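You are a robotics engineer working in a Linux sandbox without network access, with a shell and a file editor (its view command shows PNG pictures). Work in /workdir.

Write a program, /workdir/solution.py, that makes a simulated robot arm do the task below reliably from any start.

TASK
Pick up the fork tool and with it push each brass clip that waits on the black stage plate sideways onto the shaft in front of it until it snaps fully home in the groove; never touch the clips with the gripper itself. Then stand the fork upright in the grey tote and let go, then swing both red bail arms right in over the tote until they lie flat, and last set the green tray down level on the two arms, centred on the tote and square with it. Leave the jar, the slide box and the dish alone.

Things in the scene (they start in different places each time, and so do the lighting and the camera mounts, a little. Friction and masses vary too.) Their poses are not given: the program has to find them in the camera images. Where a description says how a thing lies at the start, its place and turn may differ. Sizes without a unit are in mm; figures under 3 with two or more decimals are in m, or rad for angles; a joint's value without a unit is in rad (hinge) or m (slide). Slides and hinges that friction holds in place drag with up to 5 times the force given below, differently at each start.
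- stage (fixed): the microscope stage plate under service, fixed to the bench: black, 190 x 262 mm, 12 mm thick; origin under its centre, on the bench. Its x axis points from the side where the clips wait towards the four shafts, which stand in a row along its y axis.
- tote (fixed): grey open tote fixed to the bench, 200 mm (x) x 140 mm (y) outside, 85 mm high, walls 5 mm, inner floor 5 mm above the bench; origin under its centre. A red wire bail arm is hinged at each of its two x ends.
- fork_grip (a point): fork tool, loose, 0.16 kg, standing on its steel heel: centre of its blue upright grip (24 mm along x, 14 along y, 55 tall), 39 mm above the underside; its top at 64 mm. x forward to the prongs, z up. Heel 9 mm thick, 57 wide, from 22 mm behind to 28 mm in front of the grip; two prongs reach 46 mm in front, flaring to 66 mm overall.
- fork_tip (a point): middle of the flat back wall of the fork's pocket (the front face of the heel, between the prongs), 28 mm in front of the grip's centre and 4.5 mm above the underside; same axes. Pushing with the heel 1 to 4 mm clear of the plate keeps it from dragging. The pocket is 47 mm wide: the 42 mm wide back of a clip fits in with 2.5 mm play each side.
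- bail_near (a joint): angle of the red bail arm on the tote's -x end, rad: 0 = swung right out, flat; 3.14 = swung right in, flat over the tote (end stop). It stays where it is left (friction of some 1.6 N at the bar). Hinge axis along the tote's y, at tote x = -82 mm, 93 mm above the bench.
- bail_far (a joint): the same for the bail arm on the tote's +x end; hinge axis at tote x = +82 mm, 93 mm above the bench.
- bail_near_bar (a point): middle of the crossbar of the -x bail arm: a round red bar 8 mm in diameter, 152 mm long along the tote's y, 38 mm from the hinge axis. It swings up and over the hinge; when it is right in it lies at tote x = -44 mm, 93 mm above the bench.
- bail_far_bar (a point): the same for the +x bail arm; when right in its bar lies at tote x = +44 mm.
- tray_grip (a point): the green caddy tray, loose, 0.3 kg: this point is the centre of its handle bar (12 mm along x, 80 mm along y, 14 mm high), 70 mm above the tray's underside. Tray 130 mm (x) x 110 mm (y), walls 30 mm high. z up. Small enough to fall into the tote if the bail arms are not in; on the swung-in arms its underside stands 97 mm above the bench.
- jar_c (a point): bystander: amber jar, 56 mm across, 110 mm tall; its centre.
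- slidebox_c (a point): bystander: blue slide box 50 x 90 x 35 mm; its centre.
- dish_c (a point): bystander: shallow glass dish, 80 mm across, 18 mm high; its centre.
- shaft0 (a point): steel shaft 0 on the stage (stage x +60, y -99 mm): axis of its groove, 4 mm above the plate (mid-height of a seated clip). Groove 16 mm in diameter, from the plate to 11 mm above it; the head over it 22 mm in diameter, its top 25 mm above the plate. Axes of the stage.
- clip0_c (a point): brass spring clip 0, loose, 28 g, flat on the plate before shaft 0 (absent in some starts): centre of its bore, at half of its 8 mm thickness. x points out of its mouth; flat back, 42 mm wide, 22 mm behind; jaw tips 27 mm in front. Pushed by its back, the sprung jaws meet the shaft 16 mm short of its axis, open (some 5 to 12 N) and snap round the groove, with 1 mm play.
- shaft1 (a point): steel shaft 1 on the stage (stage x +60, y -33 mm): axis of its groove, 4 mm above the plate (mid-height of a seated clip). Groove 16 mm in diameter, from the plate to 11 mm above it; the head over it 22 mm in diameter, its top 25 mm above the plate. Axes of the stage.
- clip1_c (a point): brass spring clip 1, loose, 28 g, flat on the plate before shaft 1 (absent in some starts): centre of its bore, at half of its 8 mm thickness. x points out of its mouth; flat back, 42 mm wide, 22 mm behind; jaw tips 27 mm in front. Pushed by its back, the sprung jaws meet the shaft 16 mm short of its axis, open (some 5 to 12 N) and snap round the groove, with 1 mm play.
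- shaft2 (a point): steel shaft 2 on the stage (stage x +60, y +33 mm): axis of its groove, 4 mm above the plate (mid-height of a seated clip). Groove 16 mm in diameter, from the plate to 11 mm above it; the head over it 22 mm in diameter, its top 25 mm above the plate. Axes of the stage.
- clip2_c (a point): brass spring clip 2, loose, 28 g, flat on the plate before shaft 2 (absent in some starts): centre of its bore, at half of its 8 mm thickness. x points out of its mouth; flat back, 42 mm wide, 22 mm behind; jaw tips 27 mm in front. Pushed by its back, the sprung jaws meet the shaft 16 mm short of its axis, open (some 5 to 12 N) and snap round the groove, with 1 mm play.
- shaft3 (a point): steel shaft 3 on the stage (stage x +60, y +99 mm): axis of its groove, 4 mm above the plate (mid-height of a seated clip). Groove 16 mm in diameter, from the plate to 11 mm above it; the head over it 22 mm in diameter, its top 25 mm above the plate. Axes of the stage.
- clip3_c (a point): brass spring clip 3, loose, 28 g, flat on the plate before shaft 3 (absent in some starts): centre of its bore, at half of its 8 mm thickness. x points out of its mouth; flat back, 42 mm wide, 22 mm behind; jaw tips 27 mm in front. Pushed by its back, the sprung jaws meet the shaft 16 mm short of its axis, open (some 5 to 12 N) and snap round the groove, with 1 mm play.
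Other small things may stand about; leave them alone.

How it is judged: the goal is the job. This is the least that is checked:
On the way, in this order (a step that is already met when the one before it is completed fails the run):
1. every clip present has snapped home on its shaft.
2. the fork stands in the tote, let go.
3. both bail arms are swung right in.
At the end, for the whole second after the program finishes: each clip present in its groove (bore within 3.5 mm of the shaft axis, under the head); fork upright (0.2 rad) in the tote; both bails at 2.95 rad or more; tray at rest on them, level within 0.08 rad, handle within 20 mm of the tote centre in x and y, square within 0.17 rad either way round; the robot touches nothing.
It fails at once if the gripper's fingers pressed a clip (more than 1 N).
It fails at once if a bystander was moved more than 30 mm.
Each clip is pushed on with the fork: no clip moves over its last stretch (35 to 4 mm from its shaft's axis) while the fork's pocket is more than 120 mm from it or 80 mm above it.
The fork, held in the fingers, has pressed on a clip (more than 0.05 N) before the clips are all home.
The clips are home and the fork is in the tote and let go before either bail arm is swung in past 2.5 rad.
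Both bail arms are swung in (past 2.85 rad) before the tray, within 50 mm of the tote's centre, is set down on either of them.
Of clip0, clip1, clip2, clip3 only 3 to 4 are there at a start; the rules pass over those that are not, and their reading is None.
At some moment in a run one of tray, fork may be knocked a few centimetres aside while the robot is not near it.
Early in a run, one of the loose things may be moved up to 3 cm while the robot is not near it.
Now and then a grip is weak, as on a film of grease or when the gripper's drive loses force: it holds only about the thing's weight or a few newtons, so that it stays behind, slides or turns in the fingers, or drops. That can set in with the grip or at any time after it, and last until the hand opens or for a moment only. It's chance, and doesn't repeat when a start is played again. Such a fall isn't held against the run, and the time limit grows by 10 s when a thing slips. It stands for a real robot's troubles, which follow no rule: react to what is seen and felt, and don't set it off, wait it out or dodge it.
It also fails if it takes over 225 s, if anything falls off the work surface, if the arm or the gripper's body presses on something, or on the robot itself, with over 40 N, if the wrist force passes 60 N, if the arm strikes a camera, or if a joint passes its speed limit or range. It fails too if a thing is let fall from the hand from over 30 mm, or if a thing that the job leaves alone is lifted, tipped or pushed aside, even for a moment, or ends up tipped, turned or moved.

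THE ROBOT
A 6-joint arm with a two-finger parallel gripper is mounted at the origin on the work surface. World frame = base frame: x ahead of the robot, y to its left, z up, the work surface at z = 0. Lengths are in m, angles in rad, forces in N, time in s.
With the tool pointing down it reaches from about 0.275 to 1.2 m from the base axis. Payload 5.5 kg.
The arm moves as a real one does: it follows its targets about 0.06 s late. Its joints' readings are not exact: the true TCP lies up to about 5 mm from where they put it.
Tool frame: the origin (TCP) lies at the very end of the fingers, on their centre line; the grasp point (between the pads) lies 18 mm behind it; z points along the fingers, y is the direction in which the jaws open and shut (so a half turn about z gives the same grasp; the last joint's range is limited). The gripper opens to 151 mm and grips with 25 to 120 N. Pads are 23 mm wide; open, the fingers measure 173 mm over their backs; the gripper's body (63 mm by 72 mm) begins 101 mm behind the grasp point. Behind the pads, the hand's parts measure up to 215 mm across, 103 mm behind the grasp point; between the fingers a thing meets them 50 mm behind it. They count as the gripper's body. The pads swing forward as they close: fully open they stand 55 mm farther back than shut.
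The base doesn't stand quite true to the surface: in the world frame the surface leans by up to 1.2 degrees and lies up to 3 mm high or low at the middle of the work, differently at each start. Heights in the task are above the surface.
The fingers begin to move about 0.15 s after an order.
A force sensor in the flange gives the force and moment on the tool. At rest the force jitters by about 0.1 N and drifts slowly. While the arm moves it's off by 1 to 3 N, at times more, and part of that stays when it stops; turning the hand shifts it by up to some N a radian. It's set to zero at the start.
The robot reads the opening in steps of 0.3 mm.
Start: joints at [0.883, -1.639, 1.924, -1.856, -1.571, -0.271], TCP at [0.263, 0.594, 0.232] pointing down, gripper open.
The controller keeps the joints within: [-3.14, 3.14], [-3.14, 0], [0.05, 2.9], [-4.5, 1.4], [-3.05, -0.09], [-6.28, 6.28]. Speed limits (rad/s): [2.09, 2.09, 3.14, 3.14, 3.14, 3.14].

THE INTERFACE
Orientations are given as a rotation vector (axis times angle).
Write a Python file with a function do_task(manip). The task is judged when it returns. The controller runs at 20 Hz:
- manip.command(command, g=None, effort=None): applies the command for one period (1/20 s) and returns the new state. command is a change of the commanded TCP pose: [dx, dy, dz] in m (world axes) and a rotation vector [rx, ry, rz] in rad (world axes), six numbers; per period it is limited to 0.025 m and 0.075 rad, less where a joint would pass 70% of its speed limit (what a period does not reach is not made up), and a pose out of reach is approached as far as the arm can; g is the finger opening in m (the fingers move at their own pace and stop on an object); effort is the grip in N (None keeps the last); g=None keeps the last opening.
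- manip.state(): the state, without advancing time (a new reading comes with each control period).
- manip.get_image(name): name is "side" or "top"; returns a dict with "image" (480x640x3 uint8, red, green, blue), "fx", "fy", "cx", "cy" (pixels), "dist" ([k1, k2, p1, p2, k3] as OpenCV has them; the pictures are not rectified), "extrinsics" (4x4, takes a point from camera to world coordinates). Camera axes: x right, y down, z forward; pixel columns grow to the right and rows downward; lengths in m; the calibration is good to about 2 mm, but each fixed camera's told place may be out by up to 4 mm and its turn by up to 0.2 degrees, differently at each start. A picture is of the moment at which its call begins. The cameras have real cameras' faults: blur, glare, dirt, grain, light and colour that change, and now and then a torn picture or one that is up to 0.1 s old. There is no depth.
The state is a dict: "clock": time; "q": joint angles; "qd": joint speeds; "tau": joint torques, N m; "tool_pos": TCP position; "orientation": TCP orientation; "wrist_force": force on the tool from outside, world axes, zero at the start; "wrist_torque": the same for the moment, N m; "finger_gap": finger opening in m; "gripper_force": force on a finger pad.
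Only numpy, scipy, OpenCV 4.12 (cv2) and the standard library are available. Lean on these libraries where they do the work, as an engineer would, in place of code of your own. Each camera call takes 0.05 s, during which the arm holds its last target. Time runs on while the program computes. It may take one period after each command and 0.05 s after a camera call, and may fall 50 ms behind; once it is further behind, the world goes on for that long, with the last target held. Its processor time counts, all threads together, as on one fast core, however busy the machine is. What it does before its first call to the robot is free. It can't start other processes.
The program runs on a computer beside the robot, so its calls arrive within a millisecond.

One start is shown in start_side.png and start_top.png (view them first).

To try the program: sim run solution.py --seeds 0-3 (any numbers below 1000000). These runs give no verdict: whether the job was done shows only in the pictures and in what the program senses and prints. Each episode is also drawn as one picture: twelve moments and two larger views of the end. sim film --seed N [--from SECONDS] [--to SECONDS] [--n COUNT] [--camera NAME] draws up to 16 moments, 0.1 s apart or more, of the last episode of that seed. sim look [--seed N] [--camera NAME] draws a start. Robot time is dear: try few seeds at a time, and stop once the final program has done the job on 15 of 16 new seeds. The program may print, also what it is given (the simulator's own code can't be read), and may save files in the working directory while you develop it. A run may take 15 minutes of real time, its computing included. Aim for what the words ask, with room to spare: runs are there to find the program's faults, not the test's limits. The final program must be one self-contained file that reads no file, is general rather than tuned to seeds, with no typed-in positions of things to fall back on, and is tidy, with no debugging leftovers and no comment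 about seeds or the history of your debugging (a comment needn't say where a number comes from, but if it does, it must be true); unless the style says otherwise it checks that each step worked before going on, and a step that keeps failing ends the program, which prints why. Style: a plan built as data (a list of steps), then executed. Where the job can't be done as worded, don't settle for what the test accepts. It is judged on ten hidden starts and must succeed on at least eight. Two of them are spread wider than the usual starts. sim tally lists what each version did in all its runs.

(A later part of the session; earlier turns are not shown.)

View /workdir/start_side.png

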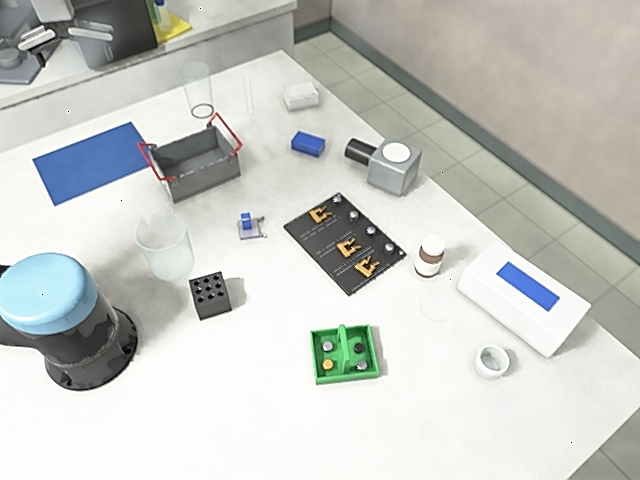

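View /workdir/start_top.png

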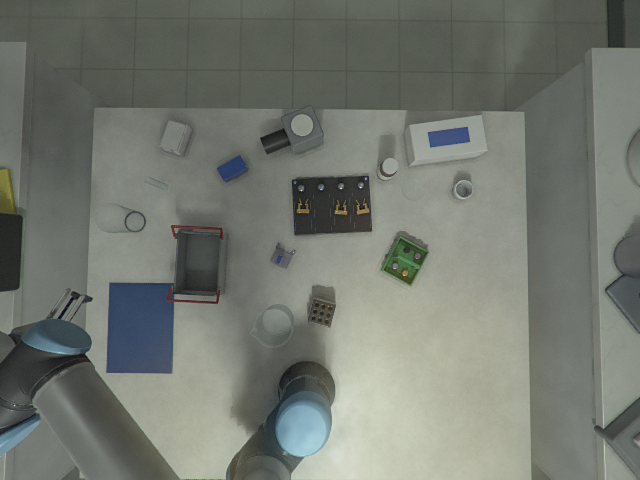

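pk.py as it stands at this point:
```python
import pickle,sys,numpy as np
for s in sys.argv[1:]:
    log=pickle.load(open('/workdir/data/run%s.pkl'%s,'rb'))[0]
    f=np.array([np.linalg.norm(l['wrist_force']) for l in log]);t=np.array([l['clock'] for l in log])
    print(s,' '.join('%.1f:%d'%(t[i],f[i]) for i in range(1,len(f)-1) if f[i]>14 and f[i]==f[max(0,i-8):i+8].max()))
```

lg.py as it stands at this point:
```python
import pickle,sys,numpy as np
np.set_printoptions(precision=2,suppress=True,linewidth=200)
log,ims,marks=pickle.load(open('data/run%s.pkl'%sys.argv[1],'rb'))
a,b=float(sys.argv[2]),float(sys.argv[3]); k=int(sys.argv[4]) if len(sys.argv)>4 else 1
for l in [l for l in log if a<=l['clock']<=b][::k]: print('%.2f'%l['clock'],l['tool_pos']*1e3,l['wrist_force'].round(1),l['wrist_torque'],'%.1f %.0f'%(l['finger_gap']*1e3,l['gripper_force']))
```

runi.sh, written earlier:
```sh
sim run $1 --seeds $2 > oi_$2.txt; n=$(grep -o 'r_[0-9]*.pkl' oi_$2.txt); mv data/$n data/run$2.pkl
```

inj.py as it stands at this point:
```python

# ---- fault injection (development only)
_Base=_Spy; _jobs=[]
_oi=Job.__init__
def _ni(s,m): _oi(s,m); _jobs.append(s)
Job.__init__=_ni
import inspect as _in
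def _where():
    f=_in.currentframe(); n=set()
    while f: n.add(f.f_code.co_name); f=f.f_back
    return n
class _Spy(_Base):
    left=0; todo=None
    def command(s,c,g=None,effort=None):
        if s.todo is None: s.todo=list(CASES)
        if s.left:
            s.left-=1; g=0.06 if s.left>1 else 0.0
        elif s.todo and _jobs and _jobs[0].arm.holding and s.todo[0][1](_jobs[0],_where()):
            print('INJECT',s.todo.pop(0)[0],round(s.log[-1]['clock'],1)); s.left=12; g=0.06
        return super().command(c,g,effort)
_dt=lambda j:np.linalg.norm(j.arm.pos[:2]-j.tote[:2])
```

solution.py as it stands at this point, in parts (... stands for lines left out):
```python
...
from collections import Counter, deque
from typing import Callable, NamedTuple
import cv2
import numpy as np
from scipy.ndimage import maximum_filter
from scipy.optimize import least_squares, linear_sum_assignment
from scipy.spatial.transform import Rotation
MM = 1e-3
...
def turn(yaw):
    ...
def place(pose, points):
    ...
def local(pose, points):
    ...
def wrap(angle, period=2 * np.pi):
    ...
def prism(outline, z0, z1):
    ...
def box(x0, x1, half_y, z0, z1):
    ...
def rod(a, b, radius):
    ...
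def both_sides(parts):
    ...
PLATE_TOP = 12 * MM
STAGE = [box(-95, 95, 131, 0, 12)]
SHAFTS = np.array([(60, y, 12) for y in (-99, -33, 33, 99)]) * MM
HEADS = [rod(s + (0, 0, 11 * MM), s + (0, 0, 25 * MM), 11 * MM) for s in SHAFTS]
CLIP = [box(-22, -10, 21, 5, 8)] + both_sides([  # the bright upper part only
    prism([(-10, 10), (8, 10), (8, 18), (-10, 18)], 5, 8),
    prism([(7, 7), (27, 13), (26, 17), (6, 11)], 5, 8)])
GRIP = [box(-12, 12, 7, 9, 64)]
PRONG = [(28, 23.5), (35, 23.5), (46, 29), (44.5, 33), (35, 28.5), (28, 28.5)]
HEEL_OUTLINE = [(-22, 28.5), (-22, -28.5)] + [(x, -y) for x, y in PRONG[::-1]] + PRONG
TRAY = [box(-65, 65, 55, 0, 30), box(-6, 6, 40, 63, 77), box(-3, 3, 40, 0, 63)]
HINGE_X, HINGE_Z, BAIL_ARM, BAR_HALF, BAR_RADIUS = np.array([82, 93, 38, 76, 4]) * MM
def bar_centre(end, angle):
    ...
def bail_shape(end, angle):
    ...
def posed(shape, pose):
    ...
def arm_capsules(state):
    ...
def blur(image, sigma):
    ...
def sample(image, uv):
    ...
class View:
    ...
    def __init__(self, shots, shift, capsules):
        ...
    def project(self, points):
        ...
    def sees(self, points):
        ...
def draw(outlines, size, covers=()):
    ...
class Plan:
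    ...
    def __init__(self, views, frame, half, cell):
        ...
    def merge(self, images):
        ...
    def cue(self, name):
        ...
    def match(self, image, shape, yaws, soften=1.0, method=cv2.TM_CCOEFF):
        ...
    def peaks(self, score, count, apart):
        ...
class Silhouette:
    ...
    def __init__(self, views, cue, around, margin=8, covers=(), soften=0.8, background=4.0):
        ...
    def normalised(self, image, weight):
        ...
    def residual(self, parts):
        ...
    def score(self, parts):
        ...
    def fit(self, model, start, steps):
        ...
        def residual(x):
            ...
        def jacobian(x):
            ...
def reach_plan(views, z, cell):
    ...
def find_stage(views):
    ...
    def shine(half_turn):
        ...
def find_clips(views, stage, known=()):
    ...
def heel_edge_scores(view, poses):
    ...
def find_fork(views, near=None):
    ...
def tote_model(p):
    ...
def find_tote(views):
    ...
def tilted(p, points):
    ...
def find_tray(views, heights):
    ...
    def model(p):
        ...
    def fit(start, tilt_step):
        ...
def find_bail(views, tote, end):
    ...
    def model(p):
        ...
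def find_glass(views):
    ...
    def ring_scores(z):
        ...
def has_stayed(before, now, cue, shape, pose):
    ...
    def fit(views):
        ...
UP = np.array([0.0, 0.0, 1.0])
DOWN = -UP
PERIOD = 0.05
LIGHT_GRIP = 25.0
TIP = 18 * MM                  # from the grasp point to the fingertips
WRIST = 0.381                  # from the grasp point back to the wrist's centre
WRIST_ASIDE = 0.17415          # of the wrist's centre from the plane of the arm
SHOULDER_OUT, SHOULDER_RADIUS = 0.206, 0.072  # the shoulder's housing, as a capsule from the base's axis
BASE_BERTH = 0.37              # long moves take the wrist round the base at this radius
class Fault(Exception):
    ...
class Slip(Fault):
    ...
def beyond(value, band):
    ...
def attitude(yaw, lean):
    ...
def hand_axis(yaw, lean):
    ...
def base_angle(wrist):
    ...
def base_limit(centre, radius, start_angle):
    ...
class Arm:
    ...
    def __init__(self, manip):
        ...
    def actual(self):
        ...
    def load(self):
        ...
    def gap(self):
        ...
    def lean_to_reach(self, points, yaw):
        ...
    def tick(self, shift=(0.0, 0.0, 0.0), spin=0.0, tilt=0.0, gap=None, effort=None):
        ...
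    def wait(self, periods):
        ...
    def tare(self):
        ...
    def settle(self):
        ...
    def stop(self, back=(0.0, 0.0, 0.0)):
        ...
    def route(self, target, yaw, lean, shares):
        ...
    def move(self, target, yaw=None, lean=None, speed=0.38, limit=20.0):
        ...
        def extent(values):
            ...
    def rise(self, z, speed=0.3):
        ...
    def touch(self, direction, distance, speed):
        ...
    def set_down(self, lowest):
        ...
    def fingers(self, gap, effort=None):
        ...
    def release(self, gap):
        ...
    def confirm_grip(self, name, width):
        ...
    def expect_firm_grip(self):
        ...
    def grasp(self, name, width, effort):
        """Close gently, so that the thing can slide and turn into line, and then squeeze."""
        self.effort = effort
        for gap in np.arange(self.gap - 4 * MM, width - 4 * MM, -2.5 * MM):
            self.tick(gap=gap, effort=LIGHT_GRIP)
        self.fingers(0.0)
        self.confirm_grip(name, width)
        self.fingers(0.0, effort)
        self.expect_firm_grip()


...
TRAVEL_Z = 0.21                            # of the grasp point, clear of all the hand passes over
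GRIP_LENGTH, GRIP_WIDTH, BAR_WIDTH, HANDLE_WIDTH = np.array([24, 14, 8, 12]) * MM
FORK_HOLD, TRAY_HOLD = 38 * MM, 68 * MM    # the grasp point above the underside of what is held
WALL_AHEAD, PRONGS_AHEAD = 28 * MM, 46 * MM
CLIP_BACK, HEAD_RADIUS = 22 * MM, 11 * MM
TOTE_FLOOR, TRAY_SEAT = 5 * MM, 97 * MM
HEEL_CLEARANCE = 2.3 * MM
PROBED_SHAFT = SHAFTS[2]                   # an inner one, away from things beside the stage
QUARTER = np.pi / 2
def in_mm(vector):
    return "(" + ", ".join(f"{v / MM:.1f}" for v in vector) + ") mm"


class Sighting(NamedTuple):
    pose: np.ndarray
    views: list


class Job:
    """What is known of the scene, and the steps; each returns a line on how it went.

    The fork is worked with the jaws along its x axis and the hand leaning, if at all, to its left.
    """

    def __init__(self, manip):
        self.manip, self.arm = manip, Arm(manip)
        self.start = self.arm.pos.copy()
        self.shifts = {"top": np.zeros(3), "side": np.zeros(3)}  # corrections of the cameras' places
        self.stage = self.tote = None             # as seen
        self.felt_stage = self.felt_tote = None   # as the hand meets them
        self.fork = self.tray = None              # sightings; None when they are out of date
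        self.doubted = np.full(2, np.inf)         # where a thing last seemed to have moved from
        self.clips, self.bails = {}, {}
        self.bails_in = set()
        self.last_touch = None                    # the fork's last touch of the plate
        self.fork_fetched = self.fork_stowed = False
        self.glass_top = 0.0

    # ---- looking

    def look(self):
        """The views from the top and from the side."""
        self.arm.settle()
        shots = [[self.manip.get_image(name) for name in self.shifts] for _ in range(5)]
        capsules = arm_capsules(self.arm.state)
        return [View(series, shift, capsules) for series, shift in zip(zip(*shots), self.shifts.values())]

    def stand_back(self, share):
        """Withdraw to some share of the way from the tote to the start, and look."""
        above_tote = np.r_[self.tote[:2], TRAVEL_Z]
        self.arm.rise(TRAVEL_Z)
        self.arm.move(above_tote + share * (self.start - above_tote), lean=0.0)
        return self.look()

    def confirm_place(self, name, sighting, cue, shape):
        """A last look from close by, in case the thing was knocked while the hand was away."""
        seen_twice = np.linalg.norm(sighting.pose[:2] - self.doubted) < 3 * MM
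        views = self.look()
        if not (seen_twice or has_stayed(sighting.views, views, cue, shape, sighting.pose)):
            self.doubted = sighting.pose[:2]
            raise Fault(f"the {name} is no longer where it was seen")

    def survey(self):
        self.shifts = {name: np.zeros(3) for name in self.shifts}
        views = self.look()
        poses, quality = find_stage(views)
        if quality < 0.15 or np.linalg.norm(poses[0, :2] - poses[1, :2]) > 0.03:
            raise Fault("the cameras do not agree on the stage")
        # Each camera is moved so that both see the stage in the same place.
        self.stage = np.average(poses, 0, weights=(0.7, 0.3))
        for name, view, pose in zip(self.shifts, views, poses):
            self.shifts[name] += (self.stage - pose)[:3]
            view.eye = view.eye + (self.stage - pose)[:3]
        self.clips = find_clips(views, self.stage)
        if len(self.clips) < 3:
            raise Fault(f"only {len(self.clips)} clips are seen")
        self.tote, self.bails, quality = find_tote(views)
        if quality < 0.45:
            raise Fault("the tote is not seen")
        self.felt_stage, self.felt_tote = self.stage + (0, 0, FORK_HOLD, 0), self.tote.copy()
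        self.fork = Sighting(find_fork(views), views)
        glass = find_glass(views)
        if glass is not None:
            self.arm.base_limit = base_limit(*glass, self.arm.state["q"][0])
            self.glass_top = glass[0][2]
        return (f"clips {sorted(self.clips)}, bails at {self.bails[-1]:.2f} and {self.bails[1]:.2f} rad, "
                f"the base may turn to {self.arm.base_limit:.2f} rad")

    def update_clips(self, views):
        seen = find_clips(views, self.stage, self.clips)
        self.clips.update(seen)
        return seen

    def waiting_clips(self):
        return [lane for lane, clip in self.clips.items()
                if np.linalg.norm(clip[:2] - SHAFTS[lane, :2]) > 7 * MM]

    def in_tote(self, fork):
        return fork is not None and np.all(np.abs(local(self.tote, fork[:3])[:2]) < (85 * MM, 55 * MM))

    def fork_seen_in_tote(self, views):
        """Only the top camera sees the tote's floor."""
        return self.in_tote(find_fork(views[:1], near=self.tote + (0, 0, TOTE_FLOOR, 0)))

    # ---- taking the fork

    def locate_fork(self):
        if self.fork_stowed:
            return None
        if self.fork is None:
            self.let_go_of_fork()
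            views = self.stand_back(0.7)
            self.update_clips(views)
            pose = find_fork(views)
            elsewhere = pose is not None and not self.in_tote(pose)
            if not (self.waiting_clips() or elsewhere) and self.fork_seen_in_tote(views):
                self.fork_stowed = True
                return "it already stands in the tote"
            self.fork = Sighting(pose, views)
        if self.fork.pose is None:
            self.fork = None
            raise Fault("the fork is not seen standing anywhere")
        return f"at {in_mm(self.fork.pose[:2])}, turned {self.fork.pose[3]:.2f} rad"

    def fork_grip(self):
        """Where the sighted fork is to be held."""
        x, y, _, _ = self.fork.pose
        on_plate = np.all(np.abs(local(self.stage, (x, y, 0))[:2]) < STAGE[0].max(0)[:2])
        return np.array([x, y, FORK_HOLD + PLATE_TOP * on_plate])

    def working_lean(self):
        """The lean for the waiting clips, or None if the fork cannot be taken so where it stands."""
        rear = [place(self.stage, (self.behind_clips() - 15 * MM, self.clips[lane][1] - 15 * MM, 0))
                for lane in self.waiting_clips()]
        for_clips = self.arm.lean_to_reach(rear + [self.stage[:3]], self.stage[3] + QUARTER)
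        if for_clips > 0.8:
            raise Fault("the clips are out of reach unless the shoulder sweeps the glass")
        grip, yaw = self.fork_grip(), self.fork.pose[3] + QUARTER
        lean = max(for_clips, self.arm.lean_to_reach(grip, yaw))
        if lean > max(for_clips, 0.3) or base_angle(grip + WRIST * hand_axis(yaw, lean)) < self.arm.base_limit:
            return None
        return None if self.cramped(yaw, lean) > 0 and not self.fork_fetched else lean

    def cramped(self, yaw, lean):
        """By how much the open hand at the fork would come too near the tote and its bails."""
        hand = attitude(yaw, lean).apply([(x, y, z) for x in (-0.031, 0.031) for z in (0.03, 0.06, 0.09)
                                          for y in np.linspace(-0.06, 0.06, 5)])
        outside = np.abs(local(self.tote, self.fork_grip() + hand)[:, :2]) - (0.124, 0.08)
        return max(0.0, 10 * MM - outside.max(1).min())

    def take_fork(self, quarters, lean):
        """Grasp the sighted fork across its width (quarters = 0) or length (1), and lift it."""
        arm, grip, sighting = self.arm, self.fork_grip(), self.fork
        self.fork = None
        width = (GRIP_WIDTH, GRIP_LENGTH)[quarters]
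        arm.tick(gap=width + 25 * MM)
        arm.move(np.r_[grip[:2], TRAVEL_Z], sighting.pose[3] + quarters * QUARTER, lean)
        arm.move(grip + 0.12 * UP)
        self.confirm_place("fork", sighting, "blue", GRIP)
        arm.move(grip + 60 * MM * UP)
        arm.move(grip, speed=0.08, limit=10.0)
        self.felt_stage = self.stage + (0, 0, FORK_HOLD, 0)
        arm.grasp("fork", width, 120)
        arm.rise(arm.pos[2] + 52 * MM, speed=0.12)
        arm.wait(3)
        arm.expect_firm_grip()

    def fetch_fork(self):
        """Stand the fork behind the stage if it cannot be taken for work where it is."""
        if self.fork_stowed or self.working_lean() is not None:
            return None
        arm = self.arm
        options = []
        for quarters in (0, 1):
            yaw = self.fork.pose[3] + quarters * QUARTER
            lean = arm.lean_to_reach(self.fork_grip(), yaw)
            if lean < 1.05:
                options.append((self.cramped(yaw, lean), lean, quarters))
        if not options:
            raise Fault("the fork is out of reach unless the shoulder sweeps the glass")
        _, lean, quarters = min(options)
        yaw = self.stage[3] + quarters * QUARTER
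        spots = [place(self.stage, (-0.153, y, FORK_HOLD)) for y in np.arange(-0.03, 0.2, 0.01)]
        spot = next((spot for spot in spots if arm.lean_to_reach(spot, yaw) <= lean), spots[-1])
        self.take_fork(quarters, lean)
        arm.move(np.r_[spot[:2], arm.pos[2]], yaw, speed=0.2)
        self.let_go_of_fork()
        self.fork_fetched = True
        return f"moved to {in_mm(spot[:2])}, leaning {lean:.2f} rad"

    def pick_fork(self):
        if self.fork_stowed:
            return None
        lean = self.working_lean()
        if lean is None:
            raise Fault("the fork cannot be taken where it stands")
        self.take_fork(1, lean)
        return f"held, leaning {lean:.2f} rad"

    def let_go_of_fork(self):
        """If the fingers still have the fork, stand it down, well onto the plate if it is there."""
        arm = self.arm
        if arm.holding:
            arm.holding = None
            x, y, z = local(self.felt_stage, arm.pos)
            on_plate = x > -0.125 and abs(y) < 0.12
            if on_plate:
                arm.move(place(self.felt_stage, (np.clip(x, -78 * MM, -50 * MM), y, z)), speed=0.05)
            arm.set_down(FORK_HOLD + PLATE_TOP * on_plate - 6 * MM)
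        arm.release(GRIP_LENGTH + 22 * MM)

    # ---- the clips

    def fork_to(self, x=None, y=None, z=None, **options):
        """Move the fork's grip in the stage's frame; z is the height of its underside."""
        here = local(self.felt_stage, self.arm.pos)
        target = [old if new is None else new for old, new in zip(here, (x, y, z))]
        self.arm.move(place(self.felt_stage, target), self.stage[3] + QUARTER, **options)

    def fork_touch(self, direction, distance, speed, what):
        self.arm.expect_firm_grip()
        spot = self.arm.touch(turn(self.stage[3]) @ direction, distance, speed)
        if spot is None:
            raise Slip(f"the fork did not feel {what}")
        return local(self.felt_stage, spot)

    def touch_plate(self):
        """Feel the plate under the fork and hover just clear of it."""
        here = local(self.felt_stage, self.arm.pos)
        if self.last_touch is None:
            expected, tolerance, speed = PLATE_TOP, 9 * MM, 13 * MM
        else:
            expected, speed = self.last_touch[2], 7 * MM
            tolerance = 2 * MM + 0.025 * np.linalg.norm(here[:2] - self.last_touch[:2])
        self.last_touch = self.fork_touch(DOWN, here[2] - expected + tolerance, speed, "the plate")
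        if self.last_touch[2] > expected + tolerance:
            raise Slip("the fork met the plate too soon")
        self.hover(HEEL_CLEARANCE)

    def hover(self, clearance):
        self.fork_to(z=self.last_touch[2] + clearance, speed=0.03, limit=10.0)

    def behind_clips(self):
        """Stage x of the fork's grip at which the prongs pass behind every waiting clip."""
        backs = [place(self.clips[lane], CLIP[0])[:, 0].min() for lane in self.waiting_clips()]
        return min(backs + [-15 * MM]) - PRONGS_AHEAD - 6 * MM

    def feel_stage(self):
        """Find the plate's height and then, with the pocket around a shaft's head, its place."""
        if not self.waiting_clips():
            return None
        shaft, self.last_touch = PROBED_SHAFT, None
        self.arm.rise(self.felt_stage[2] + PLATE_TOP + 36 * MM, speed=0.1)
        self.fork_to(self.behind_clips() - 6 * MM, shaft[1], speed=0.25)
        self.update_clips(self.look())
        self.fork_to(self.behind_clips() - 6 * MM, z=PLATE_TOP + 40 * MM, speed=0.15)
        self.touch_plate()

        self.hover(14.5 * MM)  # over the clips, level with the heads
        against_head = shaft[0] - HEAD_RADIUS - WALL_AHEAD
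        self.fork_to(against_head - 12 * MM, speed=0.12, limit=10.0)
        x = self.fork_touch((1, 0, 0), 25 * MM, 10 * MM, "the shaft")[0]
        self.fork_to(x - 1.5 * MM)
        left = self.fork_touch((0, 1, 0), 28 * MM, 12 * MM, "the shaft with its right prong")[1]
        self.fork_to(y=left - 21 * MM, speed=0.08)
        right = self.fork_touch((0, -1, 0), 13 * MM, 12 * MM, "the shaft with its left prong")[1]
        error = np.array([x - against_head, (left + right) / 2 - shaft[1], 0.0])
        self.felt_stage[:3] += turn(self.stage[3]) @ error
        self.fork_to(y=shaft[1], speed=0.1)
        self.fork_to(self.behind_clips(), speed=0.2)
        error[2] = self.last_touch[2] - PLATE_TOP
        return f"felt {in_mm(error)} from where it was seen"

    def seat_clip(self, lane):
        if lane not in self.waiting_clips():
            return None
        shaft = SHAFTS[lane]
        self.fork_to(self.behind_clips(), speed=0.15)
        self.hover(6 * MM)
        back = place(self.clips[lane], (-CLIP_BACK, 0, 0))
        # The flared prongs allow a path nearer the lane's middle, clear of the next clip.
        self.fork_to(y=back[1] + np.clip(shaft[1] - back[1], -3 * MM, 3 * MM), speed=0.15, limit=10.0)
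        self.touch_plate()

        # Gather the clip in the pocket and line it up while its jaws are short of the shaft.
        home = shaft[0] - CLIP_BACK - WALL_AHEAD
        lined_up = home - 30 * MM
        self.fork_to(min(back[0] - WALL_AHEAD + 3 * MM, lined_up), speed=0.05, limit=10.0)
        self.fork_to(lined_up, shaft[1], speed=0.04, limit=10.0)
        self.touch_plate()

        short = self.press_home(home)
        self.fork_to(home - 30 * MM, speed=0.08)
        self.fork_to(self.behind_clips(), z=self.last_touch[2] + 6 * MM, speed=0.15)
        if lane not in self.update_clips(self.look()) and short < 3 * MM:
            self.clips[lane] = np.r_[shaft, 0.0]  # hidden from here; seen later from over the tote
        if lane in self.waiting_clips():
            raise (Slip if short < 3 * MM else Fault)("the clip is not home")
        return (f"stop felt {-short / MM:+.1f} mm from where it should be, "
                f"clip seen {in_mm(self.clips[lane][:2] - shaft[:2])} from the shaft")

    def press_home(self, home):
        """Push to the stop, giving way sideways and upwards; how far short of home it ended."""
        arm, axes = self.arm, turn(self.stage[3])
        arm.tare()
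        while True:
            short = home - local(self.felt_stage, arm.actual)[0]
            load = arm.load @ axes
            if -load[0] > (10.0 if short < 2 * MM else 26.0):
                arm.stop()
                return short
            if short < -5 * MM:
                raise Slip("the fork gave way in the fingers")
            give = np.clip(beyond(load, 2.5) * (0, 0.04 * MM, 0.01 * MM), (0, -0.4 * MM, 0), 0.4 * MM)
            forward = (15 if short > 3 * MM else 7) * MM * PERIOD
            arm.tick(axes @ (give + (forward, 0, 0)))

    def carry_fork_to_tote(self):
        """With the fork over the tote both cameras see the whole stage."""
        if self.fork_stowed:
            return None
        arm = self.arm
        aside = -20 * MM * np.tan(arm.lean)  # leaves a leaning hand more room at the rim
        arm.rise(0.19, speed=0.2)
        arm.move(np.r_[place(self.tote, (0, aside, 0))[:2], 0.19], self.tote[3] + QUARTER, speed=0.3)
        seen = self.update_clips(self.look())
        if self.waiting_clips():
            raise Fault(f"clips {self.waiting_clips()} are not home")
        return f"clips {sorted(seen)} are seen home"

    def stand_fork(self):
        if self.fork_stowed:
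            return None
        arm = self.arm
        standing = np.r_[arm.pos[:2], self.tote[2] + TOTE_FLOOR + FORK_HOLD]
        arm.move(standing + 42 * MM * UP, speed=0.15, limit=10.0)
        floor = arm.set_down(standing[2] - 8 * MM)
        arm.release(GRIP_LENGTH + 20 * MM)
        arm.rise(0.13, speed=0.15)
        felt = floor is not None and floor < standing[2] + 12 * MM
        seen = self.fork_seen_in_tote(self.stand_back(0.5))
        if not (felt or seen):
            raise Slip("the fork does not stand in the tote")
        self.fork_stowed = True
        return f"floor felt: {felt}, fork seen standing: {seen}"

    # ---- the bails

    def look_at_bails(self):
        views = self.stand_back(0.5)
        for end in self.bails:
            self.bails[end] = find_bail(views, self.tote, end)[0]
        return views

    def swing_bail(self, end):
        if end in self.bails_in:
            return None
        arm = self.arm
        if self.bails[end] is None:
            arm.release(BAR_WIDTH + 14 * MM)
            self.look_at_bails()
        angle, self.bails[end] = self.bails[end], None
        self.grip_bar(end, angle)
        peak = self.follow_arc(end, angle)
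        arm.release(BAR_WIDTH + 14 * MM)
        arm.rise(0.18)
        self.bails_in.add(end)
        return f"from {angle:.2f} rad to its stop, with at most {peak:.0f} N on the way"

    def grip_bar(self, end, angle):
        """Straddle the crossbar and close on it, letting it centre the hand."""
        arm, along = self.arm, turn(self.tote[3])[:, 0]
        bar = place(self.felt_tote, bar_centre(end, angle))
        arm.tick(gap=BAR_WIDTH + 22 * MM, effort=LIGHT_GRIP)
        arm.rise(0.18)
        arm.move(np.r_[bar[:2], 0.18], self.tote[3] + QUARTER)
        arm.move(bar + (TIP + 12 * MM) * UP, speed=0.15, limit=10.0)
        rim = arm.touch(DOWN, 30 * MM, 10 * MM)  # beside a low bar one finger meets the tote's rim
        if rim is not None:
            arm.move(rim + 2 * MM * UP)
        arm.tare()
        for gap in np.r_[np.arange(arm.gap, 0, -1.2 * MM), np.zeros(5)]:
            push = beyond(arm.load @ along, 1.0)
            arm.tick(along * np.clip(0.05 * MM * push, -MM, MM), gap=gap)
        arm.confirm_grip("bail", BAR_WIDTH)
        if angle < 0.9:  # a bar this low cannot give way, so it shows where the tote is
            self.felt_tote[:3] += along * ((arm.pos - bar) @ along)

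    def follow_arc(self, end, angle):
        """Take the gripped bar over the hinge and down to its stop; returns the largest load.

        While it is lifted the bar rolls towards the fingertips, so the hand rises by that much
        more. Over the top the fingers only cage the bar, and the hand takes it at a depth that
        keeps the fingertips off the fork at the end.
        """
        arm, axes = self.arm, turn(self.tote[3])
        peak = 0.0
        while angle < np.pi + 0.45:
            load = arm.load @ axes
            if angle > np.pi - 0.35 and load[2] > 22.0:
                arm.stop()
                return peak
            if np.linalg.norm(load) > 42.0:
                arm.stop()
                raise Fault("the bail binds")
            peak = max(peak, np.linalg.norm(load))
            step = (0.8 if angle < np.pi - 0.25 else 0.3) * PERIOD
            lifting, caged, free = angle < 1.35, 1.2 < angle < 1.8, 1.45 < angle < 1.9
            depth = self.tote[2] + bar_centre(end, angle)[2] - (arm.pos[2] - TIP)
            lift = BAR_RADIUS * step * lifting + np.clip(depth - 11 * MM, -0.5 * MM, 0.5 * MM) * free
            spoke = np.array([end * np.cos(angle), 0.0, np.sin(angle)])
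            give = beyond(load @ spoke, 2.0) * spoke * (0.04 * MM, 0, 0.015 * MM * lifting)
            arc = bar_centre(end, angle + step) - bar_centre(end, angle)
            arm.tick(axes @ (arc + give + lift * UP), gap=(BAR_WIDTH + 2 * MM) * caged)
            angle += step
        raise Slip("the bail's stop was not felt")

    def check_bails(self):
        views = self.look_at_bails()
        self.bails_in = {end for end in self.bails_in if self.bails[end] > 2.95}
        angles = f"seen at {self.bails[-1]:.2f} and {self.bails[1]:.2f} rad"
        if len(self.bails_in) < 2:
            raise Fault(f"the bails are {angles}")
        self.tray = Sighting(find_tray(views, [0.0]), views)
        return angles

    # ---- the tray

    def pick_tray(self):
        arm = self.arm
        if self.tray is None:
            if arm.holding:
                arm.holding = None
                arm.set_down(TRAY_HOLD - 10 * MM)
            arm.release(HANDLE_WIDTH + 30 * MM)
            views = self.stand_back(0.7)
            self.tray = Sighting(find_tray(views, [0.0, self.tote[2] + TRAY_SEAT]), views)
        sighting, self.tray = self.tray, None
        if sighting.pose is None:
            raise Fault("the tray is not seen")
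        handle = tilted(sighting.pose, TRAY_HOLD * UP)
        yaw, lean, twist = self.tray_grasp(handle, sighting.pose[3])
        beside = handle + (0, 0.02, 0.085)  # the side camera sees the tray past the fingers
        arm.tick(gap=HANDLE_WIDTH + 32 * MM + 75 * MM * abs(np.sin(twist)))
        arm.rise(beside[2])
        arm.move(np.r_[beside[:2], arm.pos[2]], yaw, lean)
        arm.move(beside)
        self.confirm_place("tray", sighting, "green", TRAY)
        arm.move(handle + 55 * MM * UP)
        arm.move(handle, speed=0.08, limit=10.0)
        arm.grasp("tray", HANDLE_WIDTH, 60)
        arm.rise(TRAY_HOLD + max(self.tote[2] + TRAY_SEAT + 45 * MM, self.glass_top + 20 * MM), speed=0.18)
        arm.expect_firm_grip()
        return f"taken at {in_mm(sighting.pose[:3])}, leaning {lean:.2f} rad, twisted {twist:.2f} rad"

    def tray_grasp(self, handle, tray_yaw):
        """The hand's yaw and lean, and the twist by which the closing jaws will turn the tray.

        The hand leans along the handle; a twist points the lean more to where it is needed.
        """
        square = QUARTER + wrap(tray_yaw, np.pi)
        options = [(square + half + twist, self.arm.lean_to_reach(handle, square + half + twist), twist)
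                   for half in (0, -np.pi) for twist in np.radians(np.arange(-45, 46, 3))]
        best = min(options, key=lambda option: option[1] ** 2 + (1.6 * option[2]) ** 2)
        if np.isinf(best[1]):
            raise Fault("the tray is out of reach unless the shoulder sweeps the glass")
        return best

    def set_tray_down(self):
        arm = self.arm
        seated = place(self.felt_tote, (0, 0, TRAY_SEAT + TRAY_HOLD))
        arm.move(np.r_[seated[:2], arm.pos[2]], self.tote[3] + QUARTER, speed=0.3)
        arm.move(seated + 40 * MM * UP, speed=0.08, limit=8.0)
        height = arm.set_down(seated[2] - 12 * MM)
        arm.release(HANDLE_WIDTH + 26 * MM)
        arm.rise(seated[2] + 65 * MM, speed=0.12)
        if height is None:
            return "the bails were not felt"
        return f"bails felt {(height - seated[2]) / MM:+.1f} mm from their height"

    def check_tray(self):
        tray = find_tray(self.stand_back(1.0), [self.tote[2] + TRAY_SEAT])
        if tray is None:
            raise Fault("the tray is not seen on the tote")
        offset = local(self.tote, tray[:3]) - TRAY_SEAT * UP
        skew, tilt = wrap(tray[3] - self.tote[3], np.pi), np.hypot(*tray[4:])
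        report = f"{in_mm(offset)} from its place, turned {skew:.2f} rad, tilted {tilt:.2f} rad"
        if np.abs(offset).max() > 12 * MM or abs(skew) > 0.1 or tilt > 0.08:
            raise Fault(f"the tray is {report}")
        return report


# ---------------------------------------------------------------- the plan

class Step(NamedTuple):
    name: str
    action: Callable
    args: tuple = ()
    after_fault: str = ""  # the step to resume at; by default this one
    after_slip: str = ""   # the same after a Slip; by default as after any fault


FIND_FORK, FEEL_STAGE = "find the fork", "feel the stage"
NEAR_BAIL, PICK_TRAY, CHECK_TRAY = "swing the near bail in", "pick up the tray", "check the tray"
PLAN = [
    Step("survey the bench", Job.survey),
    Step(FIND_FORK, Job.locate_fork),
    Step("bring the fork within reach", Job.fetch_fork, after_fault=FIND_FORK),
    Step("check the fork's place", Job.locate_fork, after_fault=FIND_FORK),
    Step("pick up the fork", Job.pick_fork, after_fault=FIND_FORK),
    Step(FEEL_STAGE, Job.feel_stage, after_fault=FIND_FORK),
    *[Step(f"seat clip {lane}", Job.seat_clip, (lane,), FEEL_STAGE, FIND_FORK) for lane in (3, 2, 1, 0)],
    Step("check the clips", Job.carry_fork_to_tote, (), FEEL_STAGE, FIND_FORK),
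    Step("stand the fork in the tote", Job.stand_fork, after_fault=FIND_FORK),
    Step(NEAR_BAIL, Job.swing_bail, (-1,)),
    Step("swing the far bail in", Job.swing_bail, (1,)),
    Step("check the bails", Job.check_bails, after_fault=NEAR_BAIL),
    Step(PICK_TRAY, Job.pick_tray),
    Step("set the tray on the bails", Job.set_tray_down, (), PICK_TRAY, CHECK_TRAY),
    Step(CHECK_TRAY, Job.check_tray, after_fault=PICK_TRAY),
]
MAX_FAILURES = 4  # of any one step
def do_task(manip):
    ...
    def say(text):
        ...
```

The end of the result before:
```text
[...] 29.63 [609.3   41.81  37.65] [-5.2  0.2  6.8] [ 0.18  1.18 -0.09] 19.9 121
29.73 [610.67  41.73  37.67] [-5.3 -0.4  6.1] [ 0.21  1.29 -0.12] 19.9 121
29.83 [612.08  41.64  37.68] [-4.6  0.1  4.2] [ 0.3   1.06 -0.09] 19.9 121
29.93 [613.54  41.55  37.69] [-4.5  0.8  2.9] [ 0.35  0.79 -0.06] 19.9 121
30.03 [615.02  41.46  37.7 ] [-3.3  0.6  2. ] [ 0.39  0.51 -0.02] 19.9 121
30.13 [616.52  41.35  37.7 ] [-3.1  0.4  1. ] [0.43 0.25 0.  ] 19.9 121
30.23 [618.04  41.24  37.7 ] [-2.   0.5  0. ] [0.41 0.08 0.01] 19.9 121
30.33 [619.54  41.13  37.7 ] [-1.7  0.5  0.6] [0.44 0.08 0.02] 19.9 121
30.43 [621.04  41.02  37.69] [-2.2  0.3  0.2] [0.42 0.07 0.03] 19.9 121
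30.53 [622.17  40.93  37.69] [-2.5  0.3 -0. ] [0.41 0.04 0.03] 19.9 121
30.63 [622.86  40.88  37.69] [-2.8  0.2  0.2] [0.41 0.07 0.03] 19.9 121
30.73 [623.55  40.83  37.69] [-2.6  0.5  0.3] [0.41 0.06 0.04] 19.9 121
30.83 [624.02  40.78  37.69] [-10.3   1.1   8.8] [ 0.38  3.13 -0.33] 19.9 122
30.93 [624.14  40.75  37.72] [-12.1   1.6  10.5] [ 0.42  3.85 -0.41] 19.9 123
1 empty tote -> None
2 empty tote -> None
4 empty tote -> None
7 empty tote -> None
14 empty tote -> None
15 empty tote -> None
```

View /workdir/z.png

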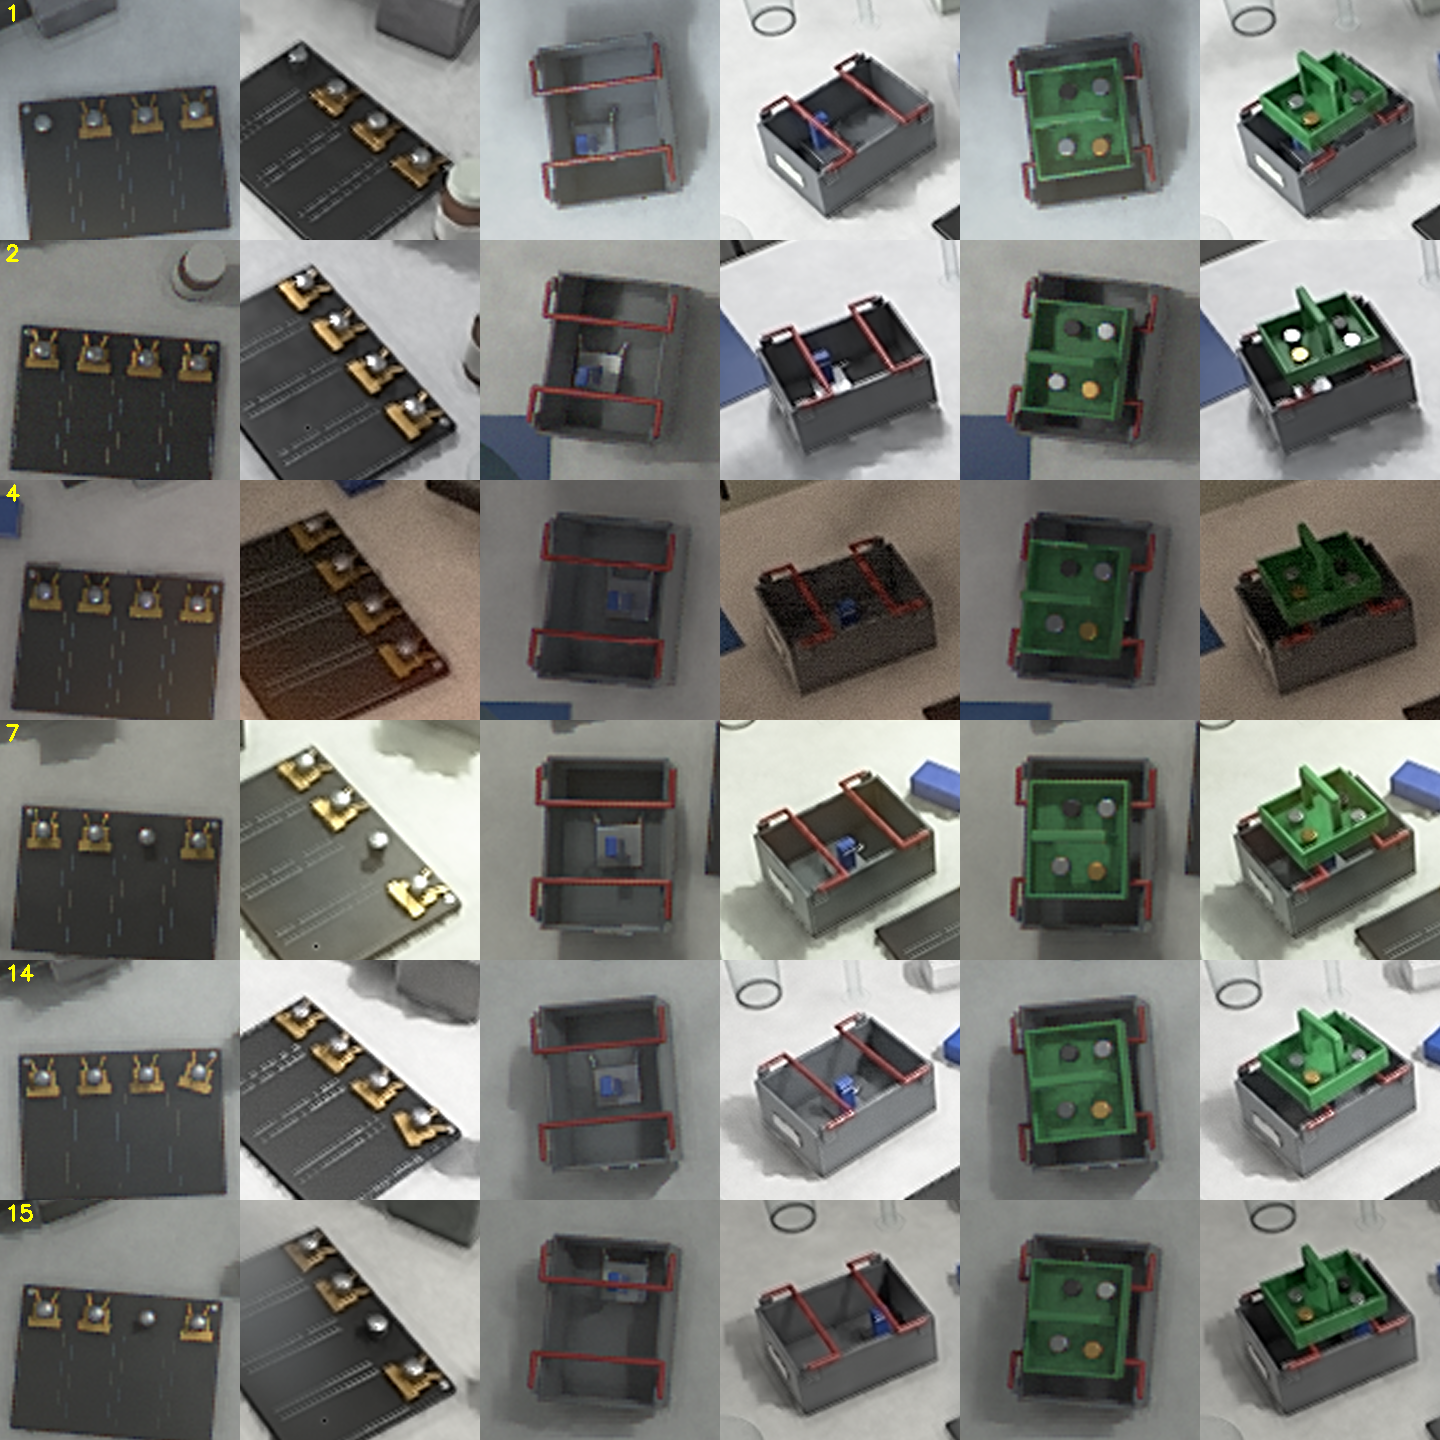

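```bash
cd /workdir; python3 - <<'E'
s=open('solution.py').read()
def rep(a,b,n=1):
    global s
    assert s.count(a)==n,(s.count(a),a)
    s=s.replace(a,b)
rep('''        for gap in np.arange(self.gap - 4 * MM, width - 4 * MM, -2.5 * MM):
            self.tick(gap=gap, effort=LIGHT_GRIP)
        self.fingers(0.0)
''','''        for gap in np.r_[np.arange(self.gap - 4 * MM, width - 4 * MM, -2 * MM), np.zeros(5)]:
            give = beyond(self.load, 6.0) * (0.04 * MM, 0.04 * MM, 0.03 * MM)
            self.tick(np.clip(give, -MM, MM), gap=gap, effort=LIGHT_GRIP)
''')
rep('''"""Close gently, so that the thing can slide and turn into line, and then squeeze."""''','''"""Close gently and give way, so that the thing can slide and turn into line; then squeeze."""''')
open('solution.py','w').write(s)
s=open('inj.py').read()
s=s.replace("s.left-=1; g=0.06 if s.left>1 else 0.0","s.left-=1; g=0.06; c=np.array(c)\n            if not s.left: _jobs[0].arm.holding=None; raise_=True\n            else: raise_=False\n            if raise_: raise Slip('injected drop')")
s=s.replace("s.left=12; g=0.06","s.left=10; g=0.06")
open('inj.py','w').write(s)
E
cat solution.py devtail.py inj.py > i1.py
cat >> i1.py <<'E'
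CASES=[('fork at plate edge',lambda j,w:'touch_plate' in w),('bail',lambda j,w:'follow_arc' in w and j.arm.pos[2]>.125),('tray mid carry',lambda j,w:'set_tray_down' in w and _dt(j)<0.42)]
E
bash runi.sh i1.py 13; cat oi_13.txt; python3 pk.py 13; python3 lg.py 15 72.9 73.3;python3 lg.py 15 85.1 85.5
```

```text
seed 13: ran (198.61 s, 4.66 s of it while the program computed)
  peaks (forces smoothed over 0.04 s; joint_speed as a share of its limit): {'wrist_N': 48.8, 'joint_speed': 0.52}
  printed:
       0.2 s  survey the bench: clips [0, 1, 2, 3], bails at 0.33 and 0.40 rad, the base may turn to -0.60 rad
       0.2 s  find the fork: at (433.1, -63.1) mm, turned 0.99 rad
       0.2 s  check the fork's place: at (433.1, -63.1) mm, turned 0.99 rad
       9.8 s  pick up the fork: held, leaning 0.00 rad
    INJECT fork at plate edge 11.9
      12.3 s  feel the stage FAILED: the fork met the plate too soon; resuming at 'find the fork'
      12.4 s  find the fork FAILED: injected drop; resuming at 'find the fork'
      16.0 s  find the fork: at (530.4, 53.0) mm, turned 0.05 rad
      16.0 s  check the fork's place: at (530.4, 53.0) mm, turned 0.05 rad
      24.1 s  pick up the fork: held, leaning 0.00 rad
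      29.3 s  feel the stage FAILED: the fork did not feel the plate; resuming at 'find the fork'
      33.8 s  find the fork: at (550.3, 45.7) mm, turned 0.00 rad
      33.8 s  check the fork's place: at (550.3, 45.7) mm, turned 0.00 rad
      42.0 s  pick up the fork: held, leaning 0.00 rad
      55.2 s  feel the stage: felt (1.4, 1.5, 1.1) mm from where it was seen
      65.4 s  seat clip 3: stop felt +0.7 mm from where it should be, clip seen (1.1, 1.0) mm from the shaft
      76.0 s  seat clip 2: stop felt +1.1 mm from where it should be, clip seen (1.9, 2.0) mm from the shaft
      86.4 s  seat clip 1: stop felt +1.5 mm from where it should be, clip seen (1.2, 1.7) mm from the shaft
      97.1 s  seat clip 0: stop felt +1.9 mm from where it should be, clip seen (1.2, 1.7) mm from the shaft
     100.8 s  check the clips: clips [0, 1, 2, 3] are seen home
     109.7 s  stand the fork in the tote: floor felt: True, fork seen standing: True
    INJECT bail 117.1
     117.6 s  swing the near bail in FAILED: injected drop; resuming at 'swing the near bail in'
     132.1 s  swing the near bail in: from 0.86 rad to its stop, with at most 20 N on the way
     143.8 s  swing the far bail in: from 0.39 rad to its stop, with at most 14 N on the way
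     145.7 s  check the bails: seen at 3.11 and 3.17 rad
     155.2 s  pick up the tray: taken at (554.0, -206.4, 4.4) mm, leaning 0.10 rad, twisted 0.00 rad
    INJECT tray mid carry 155.7
     156.2 s  set the tray on the bails FAILED: injected drop; resuming at 'check the tray'
     159.4 s  check the tray FAILED: the tray is (-80.0, -364.1, -30.8) mm from its place, turned 1.12 rad, tilted 0.05 rad; resuming at 'pick up the tray'
     167.7 s  pick up the tray FAILED: the hand met something on its way; resuming at 'pick up the tray'
     177.4 s  pick up the tray FAILED: the hand met something on its way; resuming at 'pick up the tray'
     186.9 s  pick up the tray FAILED: the hand met something on its way; resuming at 'pick up the tray'
     196.6 s  giving up: 'pick up the tray' failed 4 times, at last because the hand met something on its way
    saved r_1799223175675733116.pkl
seed 13 drawn, picture: /workdir/pics/film_39_13.png
1 run
13 46.6:17 118.0:59 131.0:30 141.0:14 142.7:28 167.7:35 177.4:34 186.9:32 196.6:32
72.93 [438.41 271.14  82.82] [2.8 3.7 8.7] [ 1.   -1.61 -0.12] 5.4 30
72.98 [438.42 271.15  82.26] [2.8 3.6 8.3] [ 1.02 -1.7  -0.1 ] 5.4 30
73.03 [438.42 271.16  81.71] [3.3 3.3 7.8] [ 1.05 -1.8  -0.11] 5.4 30
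73.08 [438.41 271.17  81.17] [3.9 3.6 7.5] [ 1.09 -1.89 -0.11] 5.4 30
73.13 [438.49 271.19  80.7 ] [-1.1  2.2 17.8] [ 0.54 -0.42 -0.11] 5.4 31
73.18 [438.63 271.22  80.47] [-5.9  0.4 28.7] [-0.1   1.66 -0.14] 5.4 33
73.23 [438.79 271.28  80.56] [-9.4 -1.  25.9] [-0.62  3.03 -0.14] 5.4 32
73.28 [438.85 271.31  80.95] [-5.7 -0.5  6.5] [-0.26  1.92 -0.12] 5.4 30
85.13 [527.22 265.44  85.51] [-3.3  1.2 12.6] [ 0.5   0.85 -0.13] 5.4 28
85.18 [527.2  265.44  84.92] [-4.   1.  12.1] [ 0.53  0.94 -0.13] 5.4 28
85.23 [527.19 265.45  84.32] [-3.9  1.2 11.5] [ 0.56  1.04 -0.14] 5.4 28
85.28 [527.18 265.45  83.73] [-4.5  1.4 12.1] [ 0.59  1.12 -0.13] 5.4 28
85.33 [527.19 265.45  83.14] [-4.6  1.3 12.3] [ 0.6   1.2  -0.14] 5.4 28
85.38 [527.21 265.44  82.56] [-8.   0.7 20.3] [ 0.31  2.46 -0.15] 5.4 29
85.43 [527.33 265.45  82.29] [-14.9  -1.   32.1] [-0.38  5.34 -0.18] 5.4 31
85.48 [527.38 265.52  82.32] [-16.3  -1.8  30.7] [-0.77  6.12 -0.21] 5.4 31
```

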